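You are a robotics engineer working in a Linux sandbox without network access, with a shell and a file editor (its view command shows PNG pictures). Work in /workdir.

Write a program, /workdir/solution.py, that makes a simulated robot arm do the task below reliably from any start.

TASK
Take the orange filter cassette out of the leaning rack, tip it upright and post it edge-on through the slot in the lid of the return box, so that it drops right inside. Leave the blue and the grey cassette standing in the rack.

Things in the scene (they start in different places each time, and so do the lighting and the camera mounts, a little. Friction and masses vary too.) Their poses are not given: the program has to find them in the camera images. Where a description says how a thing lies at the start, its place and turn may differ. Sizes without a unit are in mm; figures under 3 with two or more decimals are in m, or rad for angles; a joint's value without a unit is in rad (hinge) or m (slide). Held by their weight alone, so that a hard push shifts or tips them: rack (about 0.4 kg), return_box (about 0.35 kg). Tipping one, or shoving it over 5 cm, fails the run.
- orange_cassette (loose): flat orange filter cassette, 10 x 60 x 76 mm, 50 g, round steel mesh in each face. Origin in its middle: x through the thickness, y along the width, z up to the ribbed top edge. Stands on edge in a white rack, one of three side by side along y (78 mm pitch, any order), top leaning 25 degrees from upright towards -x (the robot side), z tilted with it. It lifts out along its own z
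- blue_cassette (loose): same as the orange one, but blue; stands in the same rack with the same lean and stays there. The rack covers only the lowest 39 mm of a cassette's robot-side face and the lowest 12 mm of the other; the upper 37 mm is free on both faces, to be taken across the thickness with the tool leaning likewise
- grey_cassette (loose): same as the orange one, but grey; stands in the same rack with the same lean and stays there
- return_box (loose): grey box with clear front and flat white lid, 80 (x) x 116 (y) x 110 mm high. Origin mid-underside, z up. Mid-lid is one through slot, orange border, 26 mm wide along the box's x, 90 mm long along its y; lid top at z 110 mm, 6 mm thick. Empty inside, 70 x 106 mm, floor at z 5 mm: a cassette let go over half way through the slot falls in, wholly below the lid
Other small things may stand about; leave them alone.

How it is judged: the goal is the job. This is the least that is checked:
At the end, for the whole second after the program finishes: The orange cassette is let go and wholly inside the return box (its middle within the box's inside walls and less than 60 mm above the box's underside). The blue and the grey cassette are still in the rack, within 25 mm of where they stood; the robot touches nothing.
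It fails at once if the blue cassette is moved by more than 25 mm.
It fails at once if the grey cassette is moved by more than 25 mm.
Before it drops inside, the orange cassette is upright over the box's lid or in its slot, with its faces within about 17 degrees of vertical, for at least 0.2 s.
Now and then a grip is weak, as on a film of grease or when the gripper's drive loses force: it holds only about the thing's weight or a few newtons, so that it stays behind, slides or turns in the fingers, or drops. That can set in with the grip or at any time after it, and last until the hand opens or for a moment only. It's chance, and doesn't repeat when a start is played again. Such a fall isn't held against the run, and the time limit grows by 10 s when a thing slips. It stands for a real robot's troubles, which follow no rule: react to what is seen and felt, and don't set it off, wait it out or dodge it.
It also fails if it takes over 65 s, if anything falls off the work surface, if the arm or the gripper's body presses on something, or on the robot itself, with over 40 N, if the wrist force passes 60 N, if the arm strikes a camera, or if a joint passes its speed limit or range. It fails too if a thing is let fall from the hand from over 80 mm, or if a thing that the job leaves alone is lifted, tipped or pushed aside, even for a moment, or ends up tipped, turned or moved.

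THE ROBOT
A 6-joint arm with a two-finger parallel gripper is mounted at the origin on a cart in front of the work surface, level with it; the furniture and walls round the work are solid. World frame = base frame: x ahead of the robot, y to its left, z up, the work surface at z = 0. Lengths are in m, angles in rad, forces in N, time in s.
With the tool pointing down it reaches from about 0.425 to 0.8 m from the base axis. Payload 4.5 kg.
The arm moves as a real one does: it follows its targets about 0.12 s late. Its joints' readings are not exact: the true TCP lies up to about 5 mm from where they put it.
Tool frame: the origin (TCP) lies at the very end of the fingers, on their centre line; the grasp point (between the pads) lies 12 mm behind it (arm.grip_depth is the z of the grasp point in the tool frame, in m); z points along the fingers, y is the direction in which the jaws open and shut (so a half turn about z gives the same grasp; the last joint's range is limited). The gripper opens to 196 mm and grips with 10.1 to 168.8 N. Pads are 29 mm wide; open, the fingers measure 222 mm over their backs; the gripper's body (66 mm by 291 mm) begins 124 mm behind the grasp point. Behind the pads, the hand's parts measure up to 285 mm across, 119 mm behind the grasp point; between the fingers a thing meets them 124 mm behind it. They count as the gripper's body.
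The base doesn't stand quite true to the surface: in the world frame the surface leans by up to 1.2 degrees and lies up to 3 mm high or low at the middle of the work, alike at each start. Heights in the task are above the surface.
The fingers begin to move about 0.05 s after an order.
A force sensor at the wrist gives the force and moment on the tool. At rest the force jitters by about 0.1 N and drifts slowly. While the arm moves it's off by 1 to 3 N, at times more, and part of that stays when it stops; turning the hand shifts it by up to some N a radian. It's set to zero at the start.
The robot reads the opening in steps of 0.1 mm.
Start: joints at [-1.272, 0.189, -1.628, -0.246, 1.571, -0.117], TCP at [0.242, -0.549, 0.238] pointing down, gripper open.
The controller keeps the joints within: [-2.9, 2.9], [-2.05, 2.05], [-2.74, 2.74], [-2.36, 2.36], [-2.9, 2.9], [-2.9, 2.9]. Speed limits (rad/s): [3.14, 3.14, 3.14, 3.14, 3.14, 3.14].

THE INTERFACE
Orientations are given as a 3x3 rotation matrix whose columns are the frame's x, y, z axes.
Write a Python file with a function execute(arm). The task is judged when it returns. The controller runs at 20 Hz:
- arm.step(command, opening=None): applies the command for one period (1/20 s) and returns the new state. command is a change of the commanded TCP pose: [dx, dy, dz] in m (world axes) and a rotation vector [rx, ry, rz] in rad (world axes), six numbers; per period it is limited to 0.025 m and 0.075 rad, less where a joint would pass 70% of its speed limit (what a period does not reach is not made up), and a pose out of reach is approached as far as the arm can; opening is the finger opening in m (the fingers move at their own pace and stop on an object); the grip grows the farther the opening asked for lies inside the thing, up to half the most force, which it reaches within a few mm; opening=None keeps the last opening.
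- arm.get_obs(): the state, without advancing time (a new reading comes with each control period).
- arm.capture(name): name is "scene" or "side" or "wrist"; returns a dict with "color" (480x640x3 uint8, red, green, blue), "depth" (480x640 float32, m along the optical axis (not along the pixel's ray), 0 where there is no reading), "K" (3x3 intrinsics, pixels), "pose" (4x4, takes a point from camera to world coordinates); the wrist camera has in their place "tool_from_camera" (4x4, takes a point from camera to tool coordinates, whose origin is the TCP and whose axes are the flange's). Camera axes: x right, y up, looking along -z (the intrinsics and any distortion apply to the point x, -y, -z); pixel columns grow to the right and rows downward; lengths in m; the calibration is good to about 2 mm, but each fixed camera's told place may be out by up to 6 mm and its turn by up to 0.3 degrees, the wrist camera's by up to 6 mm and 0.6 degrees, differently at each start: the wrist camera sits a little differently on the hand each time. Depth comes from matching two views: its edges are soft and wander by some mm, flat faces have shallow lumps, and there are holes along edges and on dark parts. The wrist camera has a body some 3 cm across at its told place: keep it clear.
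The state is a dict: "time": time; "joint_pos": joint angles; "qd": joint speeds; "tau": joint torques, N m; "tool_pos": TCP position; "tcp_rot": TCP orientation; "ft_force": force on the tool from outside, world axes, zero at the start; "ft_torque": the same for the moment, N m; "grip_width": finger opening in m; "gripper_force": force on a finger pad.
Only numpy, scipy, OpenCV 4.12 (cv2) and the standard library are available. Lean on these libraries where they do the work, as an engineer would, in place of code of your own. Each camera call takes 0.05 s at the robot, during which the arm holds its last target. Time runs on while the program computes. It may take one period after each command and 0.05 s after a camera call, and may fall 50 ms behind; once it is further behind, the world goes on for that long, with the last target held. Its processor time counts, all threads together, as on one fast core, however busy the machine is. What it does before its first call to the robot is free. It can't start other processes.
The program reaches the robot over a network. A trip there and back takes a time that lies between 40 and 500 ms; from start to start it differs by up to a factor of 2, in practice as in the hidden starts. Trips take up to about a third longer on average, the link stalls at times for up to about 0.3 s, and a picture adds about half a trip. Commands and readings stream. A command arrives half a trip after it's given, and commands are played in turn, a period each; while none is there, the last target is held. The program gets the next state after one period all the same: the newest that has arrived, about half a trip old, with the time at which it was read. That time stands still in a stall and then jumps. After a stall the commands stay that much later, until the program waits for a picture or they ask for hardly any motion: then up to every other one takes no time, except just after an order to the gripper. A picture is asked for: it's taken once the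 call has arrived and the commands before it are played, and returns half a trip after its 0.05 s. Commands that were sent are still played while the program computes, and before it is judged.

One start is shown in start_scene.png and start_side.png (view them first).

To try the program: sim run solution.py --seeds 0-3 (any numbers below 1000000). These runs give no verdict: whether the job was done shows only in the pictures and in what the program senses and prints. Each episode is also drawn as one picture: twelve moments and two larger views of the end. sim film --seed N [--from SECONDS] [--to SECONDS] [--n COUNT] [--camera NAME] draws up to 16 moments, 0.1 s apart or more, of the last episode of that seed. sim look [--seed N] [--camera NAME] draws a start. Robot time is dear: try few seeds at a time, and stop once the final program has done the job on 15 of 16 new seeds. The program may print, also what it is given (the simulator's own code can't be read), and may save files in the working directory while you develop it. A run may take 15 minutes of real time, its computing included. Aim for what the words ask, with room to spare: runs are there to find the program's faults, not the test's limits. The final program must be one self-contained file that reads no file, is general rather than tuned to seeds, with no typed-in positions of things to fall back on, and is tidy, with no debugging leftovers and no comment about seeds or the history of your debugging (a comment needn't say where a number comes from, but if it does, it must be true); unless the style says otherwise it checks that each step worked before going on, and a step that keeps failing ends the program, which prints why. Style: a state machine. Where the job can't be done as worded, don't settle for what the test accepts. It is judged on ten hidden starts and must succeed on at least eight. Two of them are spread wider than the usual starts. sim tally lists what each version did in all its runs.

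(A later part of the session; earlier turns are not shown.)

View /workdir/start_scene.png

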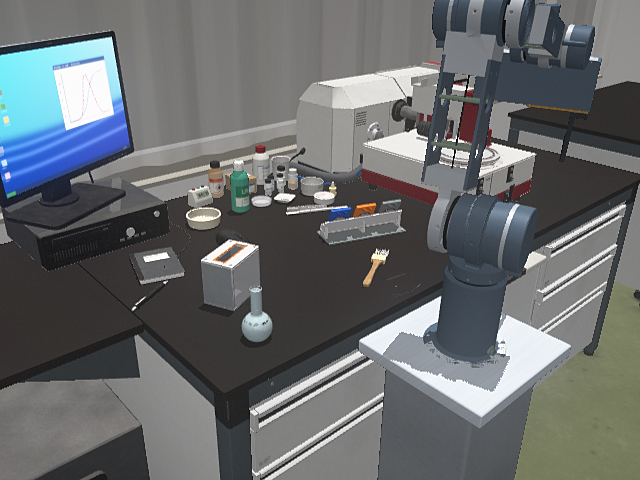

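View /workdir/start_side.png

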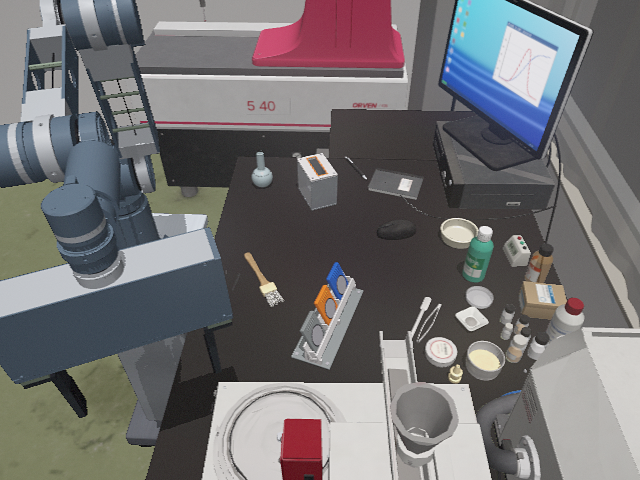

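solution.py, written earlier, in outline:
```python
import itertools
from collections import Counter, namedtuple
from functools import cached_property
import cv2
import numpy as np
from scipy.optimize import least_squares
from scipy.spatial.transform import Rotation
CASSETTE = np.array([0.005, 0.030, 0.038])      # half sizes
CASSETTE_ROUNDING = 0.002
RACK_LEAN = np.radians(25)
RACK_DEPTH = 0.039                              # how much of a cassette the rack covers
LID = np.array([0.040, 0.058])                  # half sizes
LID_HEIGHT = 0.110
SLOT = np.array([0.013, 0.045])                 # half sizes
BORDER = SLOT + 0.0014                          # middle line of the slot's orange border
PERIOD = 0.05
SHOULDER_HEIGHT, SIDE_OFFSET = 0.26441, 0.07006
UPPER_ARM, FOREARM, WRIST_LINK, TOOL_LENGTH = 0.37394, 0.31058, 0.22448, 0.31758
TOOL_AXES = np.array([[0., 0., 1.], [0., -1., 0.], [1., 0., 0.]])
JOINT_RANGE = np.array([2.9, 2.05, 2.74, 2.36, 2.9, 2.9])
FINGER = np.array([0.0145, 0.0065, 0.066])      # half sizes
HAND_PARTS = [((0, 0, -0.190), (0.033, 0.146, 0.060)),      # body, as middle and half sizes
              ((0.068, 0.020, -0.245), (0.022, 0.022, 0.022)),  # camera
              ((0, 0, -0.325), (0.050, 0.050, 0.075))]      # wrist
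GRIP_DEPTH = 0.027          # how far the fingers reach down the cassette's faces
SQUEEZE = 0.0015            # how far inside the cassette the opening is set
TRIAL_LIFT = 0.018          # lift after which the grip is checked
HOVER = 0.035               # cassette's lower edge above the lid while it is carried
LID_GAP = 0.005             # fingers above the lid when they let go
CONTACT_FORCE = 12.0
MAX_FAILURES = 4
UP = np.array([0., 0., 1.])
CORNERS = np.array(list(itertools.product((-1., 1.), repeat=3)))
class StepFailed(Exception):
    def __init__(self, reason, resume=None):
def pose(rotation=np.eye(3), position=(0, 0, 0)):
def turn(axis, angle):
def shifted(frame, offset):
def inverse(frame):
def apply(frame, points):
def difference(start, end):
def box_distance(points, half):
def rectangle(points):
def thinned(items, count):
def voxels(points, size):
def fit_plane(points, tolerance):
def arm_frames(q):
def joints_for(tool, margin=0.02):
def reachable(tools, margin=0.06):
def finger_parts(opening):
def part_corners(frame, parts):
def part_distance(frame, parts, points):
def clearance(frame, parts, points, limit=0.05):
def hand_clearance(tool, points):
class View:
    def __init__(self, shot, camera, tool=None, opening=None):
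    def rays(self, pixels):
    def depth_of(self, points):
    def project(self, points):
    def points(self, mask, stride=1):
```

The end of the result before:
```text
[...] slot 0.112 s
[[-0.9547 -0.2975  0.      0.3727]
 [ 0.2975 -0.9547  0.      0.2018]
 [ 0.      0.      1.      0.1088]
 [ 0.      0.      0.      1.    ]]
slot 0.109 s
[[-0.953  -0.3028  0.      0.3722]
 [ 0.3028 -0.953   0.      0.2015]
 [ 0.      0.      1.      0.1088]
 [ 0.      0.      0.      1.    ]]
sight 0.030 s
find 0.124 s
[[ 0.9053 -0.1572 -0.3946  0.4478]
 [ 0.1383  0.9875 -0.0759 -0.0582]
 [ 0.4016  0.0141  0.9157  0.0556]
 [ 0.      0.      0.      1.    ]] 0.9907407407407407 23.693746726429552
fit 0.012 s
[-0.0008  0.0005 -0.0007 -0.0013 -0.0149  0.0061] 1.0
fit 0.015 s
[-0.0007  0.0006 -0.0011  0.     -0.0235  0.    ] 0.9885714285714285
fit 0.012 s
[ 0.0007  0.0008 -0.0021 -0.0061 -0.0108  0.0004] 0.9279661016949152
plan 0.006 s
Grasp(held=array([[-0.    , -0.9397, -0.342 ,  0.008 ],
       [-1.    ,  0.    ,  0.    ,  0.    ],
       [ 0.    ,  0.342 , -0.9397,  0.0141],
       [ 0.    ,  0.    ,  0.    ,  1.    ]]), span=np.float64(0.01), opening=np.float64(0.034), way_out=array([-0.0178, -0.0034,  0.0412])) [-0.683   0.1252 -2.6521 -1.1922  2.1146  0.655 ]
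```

```bash
cd /workdir; cat solution.py devtail.py > dev.py; sim run dev.py --seeds 1-2
```

```text
seed 1: ran (31.16 s, 0.07 s of it while the program computed)
  peaks (forces smoothed over 0.04 s; joint_speed as a share of its limit): {'wrist_N': 2.17, 'joint_speed': 0.29}
  printed:
    Done after 29.7 s: the orange cassette is in the box.
    survey@0.0 measure_slot@0.0 measure_cassette@6.9 reach_in@11.7 grip@14.1 try_grip@14.9 carry@16.1 aim@22.4 insert@23.5 release@26.2 verify@27.5
    /workdir/data/r21756191.pkl roll 19 cas [ 0.4473 -0.0568  0.0545] slot [0.3707 0.202  0.1092] mount [3.0445 3.5488 1.8151]
seed 2: ran (32.1 s, 0.18 s of it while the program computed)
  peaks (forces smoothed over 0.04 s; joint_speed as a share of its limit): {'wrist_N': 2.03, 'joint_speed': 0.27}
  printed:
    Done after 30.7 s: the orange cassette is in the box.
    survey@0.0 measure_slot@0.0 measure_cassette@7.7 reach_in@13.4 grip@15.8 try_grip@16.6 carry@18.0 aim@23.0 insert@24.3 release@27.2 verify@28.5
    /workdir/data/r21756260.pkl roll 14 cas [ 0.5611 -0.1951  0.052 ] slot [0.4964 0.2774 0.1083] mount [ 4.7971 -2.1269 -0.1908]
seed 1 drawn, picture: /workdir/pics/film_4_1.png
seed 2 drawn, picture: /workdir/pics/film_4_2.png
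2 run
```

```bash
cd /workdir; cat > show.py <<'E'
import sys,pickle
from solution import *
np.set_printoptions(precision=4,suppress=True,linewidth=150)
def W(d,c):
    t=pose(c['obs']['tcp_rot'],c['obs']['tool_pos']);return View(c,t@d['mount'],t,c['obs']['grip_width'])
def draw(im,v,T,h,col):
    P=v.project(apply(T,CORNERS*h))
    for i in range(8):
        for j in(1,2,4):
            if not i&j: cv2.line(im,tuple(np.int32(P[i]*16)),tuple(np.int32(P[i|j]*16)),col,1,cv2.LINE_AA,4)
if __name__=='__main__':
  I=[]
  for f in sys.argv[1:]:
    d=pickle.load(open(f,'rb'))
    for k,c in enumerate(d['pics']):
        if c['tag']=='survey':continue
        im=c['color'][...,::-1].copy()
        if c['name']=='wrist':
            v=W(d,c);e=next((e for e in d['ev'] if e[2]>k),d['ev'][-1])
            draw(im,v,e[3],np.r_[SLOT,0],(0,255,0))
            if e[5] is not None:
                draw(im,v,v.tool@e[6][0] if c['tag'] in('try_grip','aim') else e[5],CASSETTE,(255,0,255))
            im=im[:345,80:560].copy()
        else: im=cv2.resize(im,(480,345))
        cv2.putText(im,'%d %s'%(k,c['tag']),(5,20),0,.6,(0,255,255),2);I.append(im)
  while len(I)%4:I.append(I[0]*0)
  cv2.imwrite('m.png',np.vstack([np.hstack(I[i:i+4]) for i in range(0,len(I),4)]))
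E
python3 show.py data/r21756191.pkl data/r21756260.pkl
python3 -c "
from show import *
d=pickle.load(open('data/r21756260.pkl','rb'))
for t,c,op,o in d['log']:
    if t in('grip','try_grip','release'):print(t,'%.2f %.4f %.4f %.1f'%(o['time'],op,o['grip_width'],o['gripper_force']),o['ft_force'])
for e in d['ev']:
    if e[6]:print(e[0],e[6][0][:3,3],e[5][:3,3],e[3][:3,3])
"
```

View /workdir/m.png

View /workdir/pics/film_4_1.png

```text
grip 15.90 0.0085 0.0340 0.0 [-0.1048  0.0687  0.0663]
grip 15.95 0.0085 0.0340 0.0 [-0.0752 -0.1194  0.1455]
grip 16.00 0.0085 0.0340 0.0 [-0.2965 -0.1453  0.1262]
grip 16.05 0.0085 0.0340 0.0 [-0.2622 -0.0865  0.2214]
grip 16.10 0.0085 0.0340 0.0 [-0.3353 -0.0246  0.2311]
grip 16.15 0.0085 0.0340 0.0 [-0.289  -0.063   0.1883]
grip 16.20 0.0085 0.0337 0.0 [-0.3092 -0.0801  0.2158]
grip 16.25 0.0085 0.0279 0.0 [-0.3121 -0.11    0.1644]
grip 16.30 0.0085 0.0186 0.0 [-0.2783 -0.1298  0.2524]
grip 16.35 0.0085 0.0120 0.0 [-0.1067 -0.0752  0.233 ]
grip 16.40 0.0085 0.0098 32.4 [-0.0104  0.0515 -0.2831]
grip 16.45 0.0085 0.0098 56.0 [-0.235  -0.0534 -0.2701]
grip 16.50 0.0085 0.0098 56.1 [-0.1244 -0.1157 -0.2789]
grip 16.55 0.0085 0.0098 56.1 [-0.13   -0.0402 -0.2449]
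grip 16.60 0.0085 0.0098 56.1 [-0.2144 -0.0783 -0.2183]
grip 16.65 0.0085 0.0098 56.1 [-0.23   -0.0556 -0.2013]
try_grip 16.70 0.0085 0.0098 56.1 [-0.176   0.022  -0.1549]
try_grip 16.75 0.0085 0.0098 56.1 [-0.1696 -0.0568 -0.1909]
try_grip 16.80 0.0085 0.0098 56.1 [-0.2146 -0.0607 -0.1455]
try_grip 16.85 0.0085 0.0098 56.1 [-0.1551 -0.0976 -0.162 ]
try_grip 16.90 0.0085 0.0098 56.1 [-0.1921 -0.1066  0.0141]
try_grip 16.95 0.0085 0.0098 56.1 [-0.1585 -0.1311 -0.2165]
try_grip 17.00 0.0085 0.0098 56.1 [-0.1613 -0.1783 -0.2273]
try_grip 17.05 0.0085 0.0098 56.1 [-0.1889 -0.1225 -0.2192]
try_grip 17.10 0.0085 0.0098 56.1 [ 0.0845  0.1254 -0.8869]
try_grip 17.15 0.0085 0.0098 56.1 [-0.2872  0.1927 -1.1407]
try_grip 17.20 0.0085 0.0098 56.1 [-0.129  -0.1538 -0.9702]
try_grip 17.25 0.0085 0.0098 56.1 [ 0.2665  0.1135 -0.7437]
try_grip 17.30 0.0085 0.0098 56.1 [ 0.0622 -0.0922 -0.3415]
try_grip 17.35 0.0085 0.0098 56.1 [-0.1952  0.6601 -0.6036]
try_grip 17.40 0.0085 0.0098 56.1 [-0.1299  0.0002 -0.2561]
try_grip 17.45 0.0085 0.0098 56.1 [-0.0153 -0.037  -0.8126]
try_grip 17.50 0.0085 0.0098 56.1 [-0.0661 -0.421  -0.4768]
release 27.22 0.0300 0.0098 55.4 [-0.1355 -0.233  -0.6277]
release 27.27 0.0300 0.0098 55.4 [-0.1773 -0.2307 -0.4321]
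release 27.32 0.0300 0.0098 55.4 [-0.131  -0.2779 -0.3383]
release 27.37 0.0300 0.0098 55.4 [-0.3011 -0.192  -0.2848]
release 27.42 0.0300 0.0098 55.4 [-0.3753 -0.2565 -0.4531]
release 27.47 0.0300 0.0098 55.4 [-0.2303 -0.3835 -0.3065]
release 27.52 0.0300 0.0101 2.0 [-0.5799 -0.5128 -0.1055]
release 27.57 0.0300 0.0159 0.0 [-0.1866 -0.4398 -0.0567]
release 27.62 0.0300 0.0243 0.0 [-0.2096 -0.3272  0.0171]
release 27.67 0.0300 0.0280 0.0 [-0.194  -0.2952  0.0629]
release 27.72 0.0300 0.0293 0.0 [-0.235  -0.2861  0.1154]
release 27.77 0.0300 0.0297 0.0 [-0.2502 -0.3743 -0.0273]
release 27.82 0.0300 0.0299 0.0 [-0.1456 -0.3052  0.0332]
release 27.87 0.0300 0.0299 0.0 [-0.187  -0.2902  0.0435]
release 27.92 0.0300 0.0299 0.0 [-0.2111 -0.288   0.1277]
release 27.97 0.0300 0.0299 0.0 [-0.2011 -0.2165  0.0757]
release 28.02 0.0300 0.0299 0.0 [-0.1927 -0.2633 -0.0277]
release 28.07 0.0300 0.0299 0.0 [-0.2129 -0.309   0.0305]
release 28.12 0.0300 0.0299 0.0 [-0.2197 -0.3107 -0.0214]
release 28.17 0.0300 0.0299 0.0 [-0.148  -0.2647 -0.0282]
release 28.22 0.0300 0.0299 0.0 [-0.2181 -0.398  -0.0427]
release 28.27 0.0300 0.0299 0.0 [-0.2138 -0.1969  0.0393]
release 28.32 0.0300 0.0299 0.0 [-0.1698 -0.3115 -0.038 ]
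release 28.37 0.0300 0.0299 0.0 [ 0.3688 -0.4758 -0.5463]
release 28.42 0.0300 0.0299 0.0 [-0.2767 -0.3724 -2.1158]
release 28.47 0.0300 0.0299 0.0 [-0.0202 -0.4609 -2.5635]
reach_in [0.0058 0.     0.0137] [ 0.5594 -0.1968  0.0523] [0.4959 0.278  0.1087]
grip [0.0058 0.     0.0137] [ 0.5611 -0.1951  0.052 ] [0.4959 0.278  0.1087]
try_grip [0.0058 0.     0.0137] [ 0.5611 -0.1951  0.052 ] [0.4959 0.278  0.1087]
carry [ 0.0059 -0.0007  0.0136] [ 0.5611 -0.1951  0.052 ] [0.4959 0.278  0.1087]
aim [ 0.0059 -0.0007  0.0136] [ 0.5611 -0.1951  0.052 ] [0.4959 0.278  0.1087]
insert [ 0.0077 -0.001   0.0181] [ 0.5611 -0.1951  0.052 ] [0.4964 0.2774 0.1083]
release [ 0.0077 -0.001   0.0181] [ 0.5611 -0.1951  0.052 ] [0.4964 0.2774 0.1083]
verify [ 0.0077 -0.001   0.0181] [ 0.5611 -0.1951  0.052 ] [0.4964 0.2774 0.1083]
```

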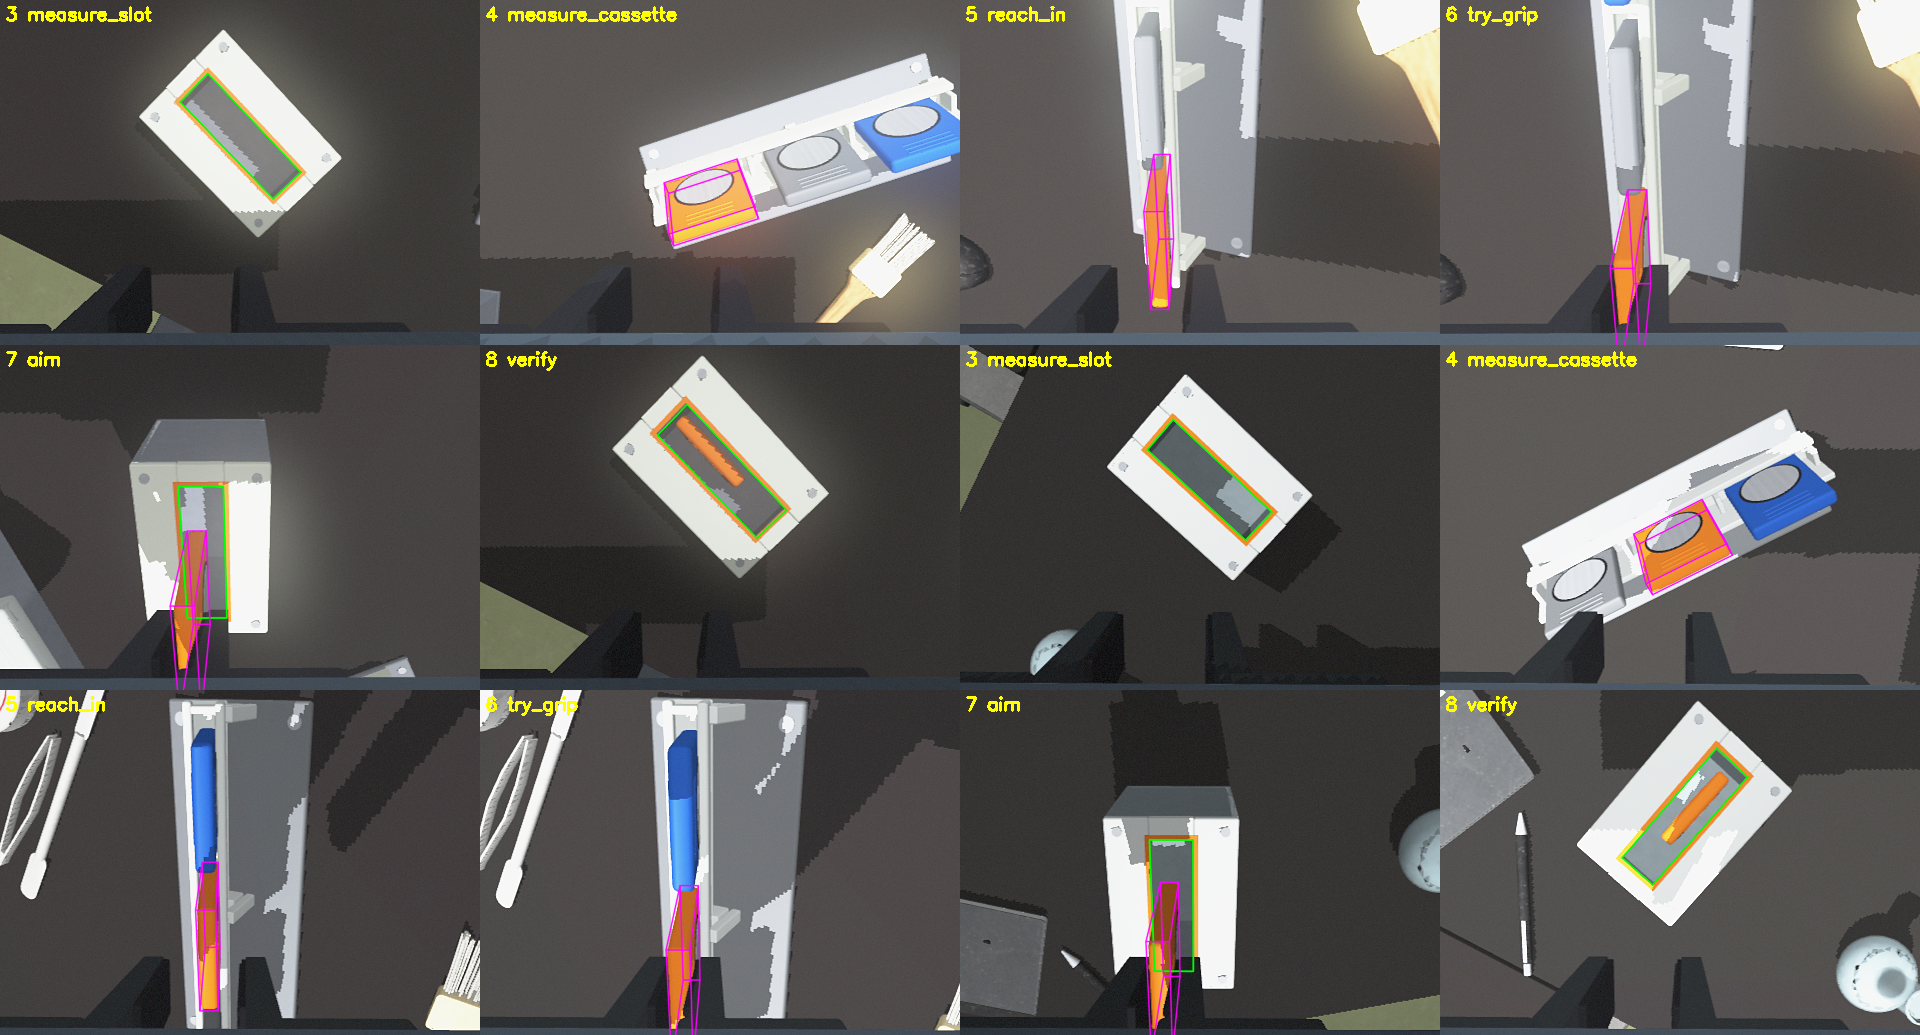

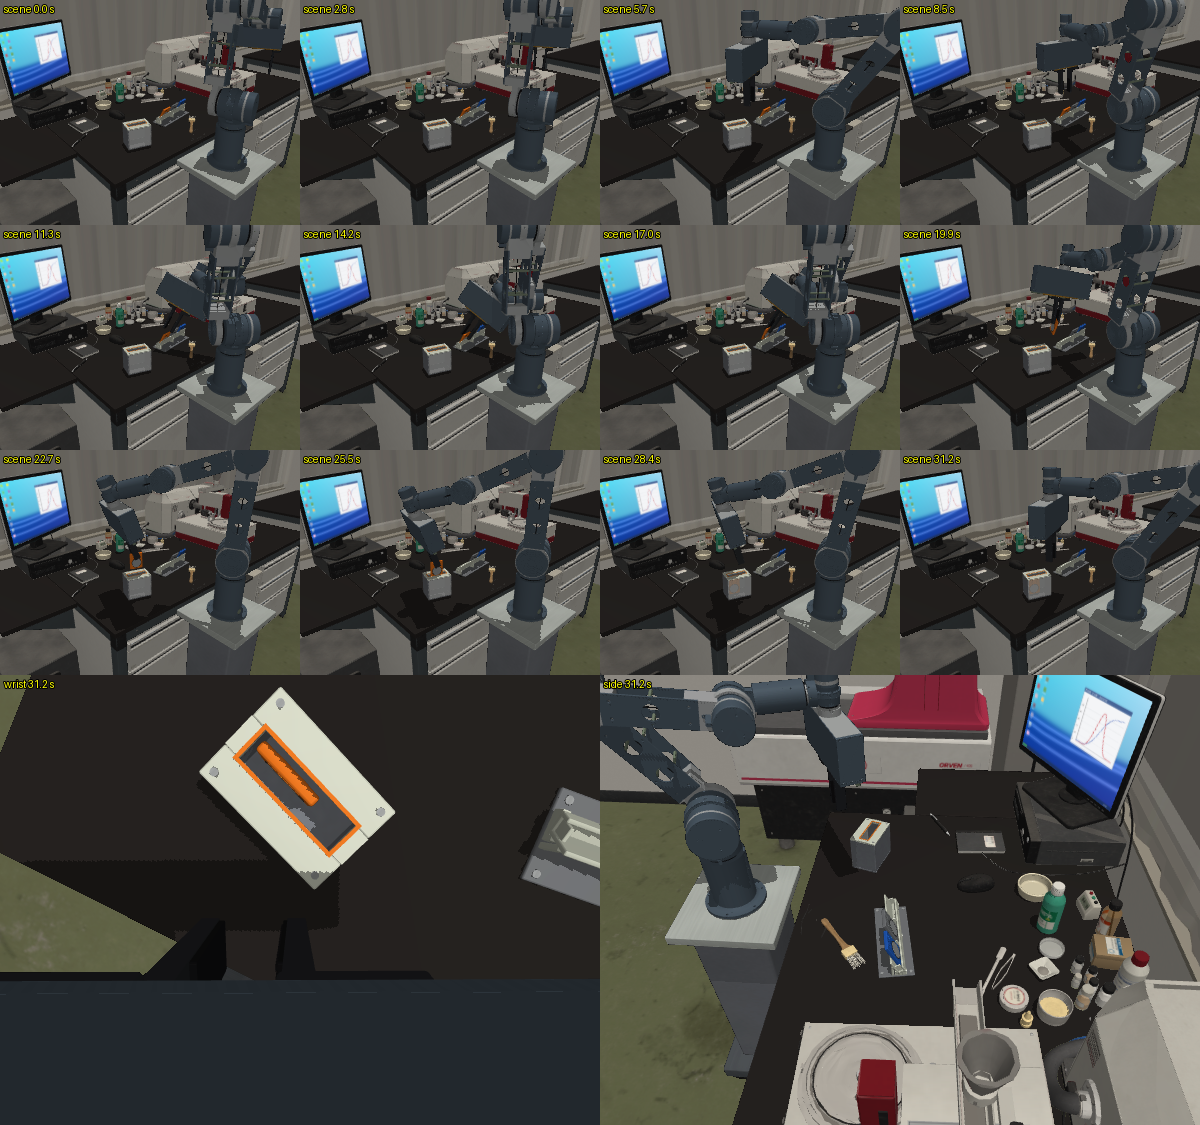

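```bash
cd /workdir; cat > t1.py <<'E'
from show import *
I=[]
for f in sys.argv[1:]:
    d=pickle.load(open(f,'rb'))
    for k,c in enumerate(d['pics']):
        if c['tag'] in('try_grip','aim'):
            v=W(d,c);e=[e for e in d['ev'] if e[2]<=k][-1];ex=v.tool@e[6][0]
            s=Sighting(v,ex[:3,3],.06);im=c['color'][...,::-1].copy()
            r=s.fit(ex,np.array([0.01, 0.001, 0.01, 0.008, 0.2, 0.008]),v.tool[:3,:3]);print(difference(e[6][0],inverse(v.tool)@r),s.agreement(r),s.agreement(ex))
            im[s.outline[:,1],s.outline[:,0]]=(0,255,0);p=np.int32(v.project(s.surface).round());im[p[:,1],p[:,0]]=(255,0,0)
            dd=v.depth;b=cv2.applyColorMap(np.clip((dd-.2)/.2*255,0,255).astype(np.uint8),cv2.COLORMAP_JET);b[dd==0]=0
            I.append(cv2.resize(np.hstack([im[150:340,245:305],b[150:340,245:305]]),None,fx=4,fy=4,interpolation=0))
cv2.imwrite('m.png',np.hstack(I))
E
python3 t1.py data/r21756191.pkl data/r21756260.pkl
```

View /workdir/m.png

```text
[-0.0017 -0.0005 -0.0054 -0.0042 -0.0081  0.0006] 0.9972527472527473 0.9571428571428571
[ 0.0018 -0.0006  0.0044  0.0013 -0.0052 -0.0011] 0.86929164504411 0.6185132330046705
[ 0.0001 -0.0007 -0.0002  0.0001  0.0015 -0.0009] 0.9728625033503082 0.9850576253015277
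[ 0.0018 -0.0003  0.0046 -0.005  -0.0167  0.0007] 0.7661632845681925 0.5116800377536574
```

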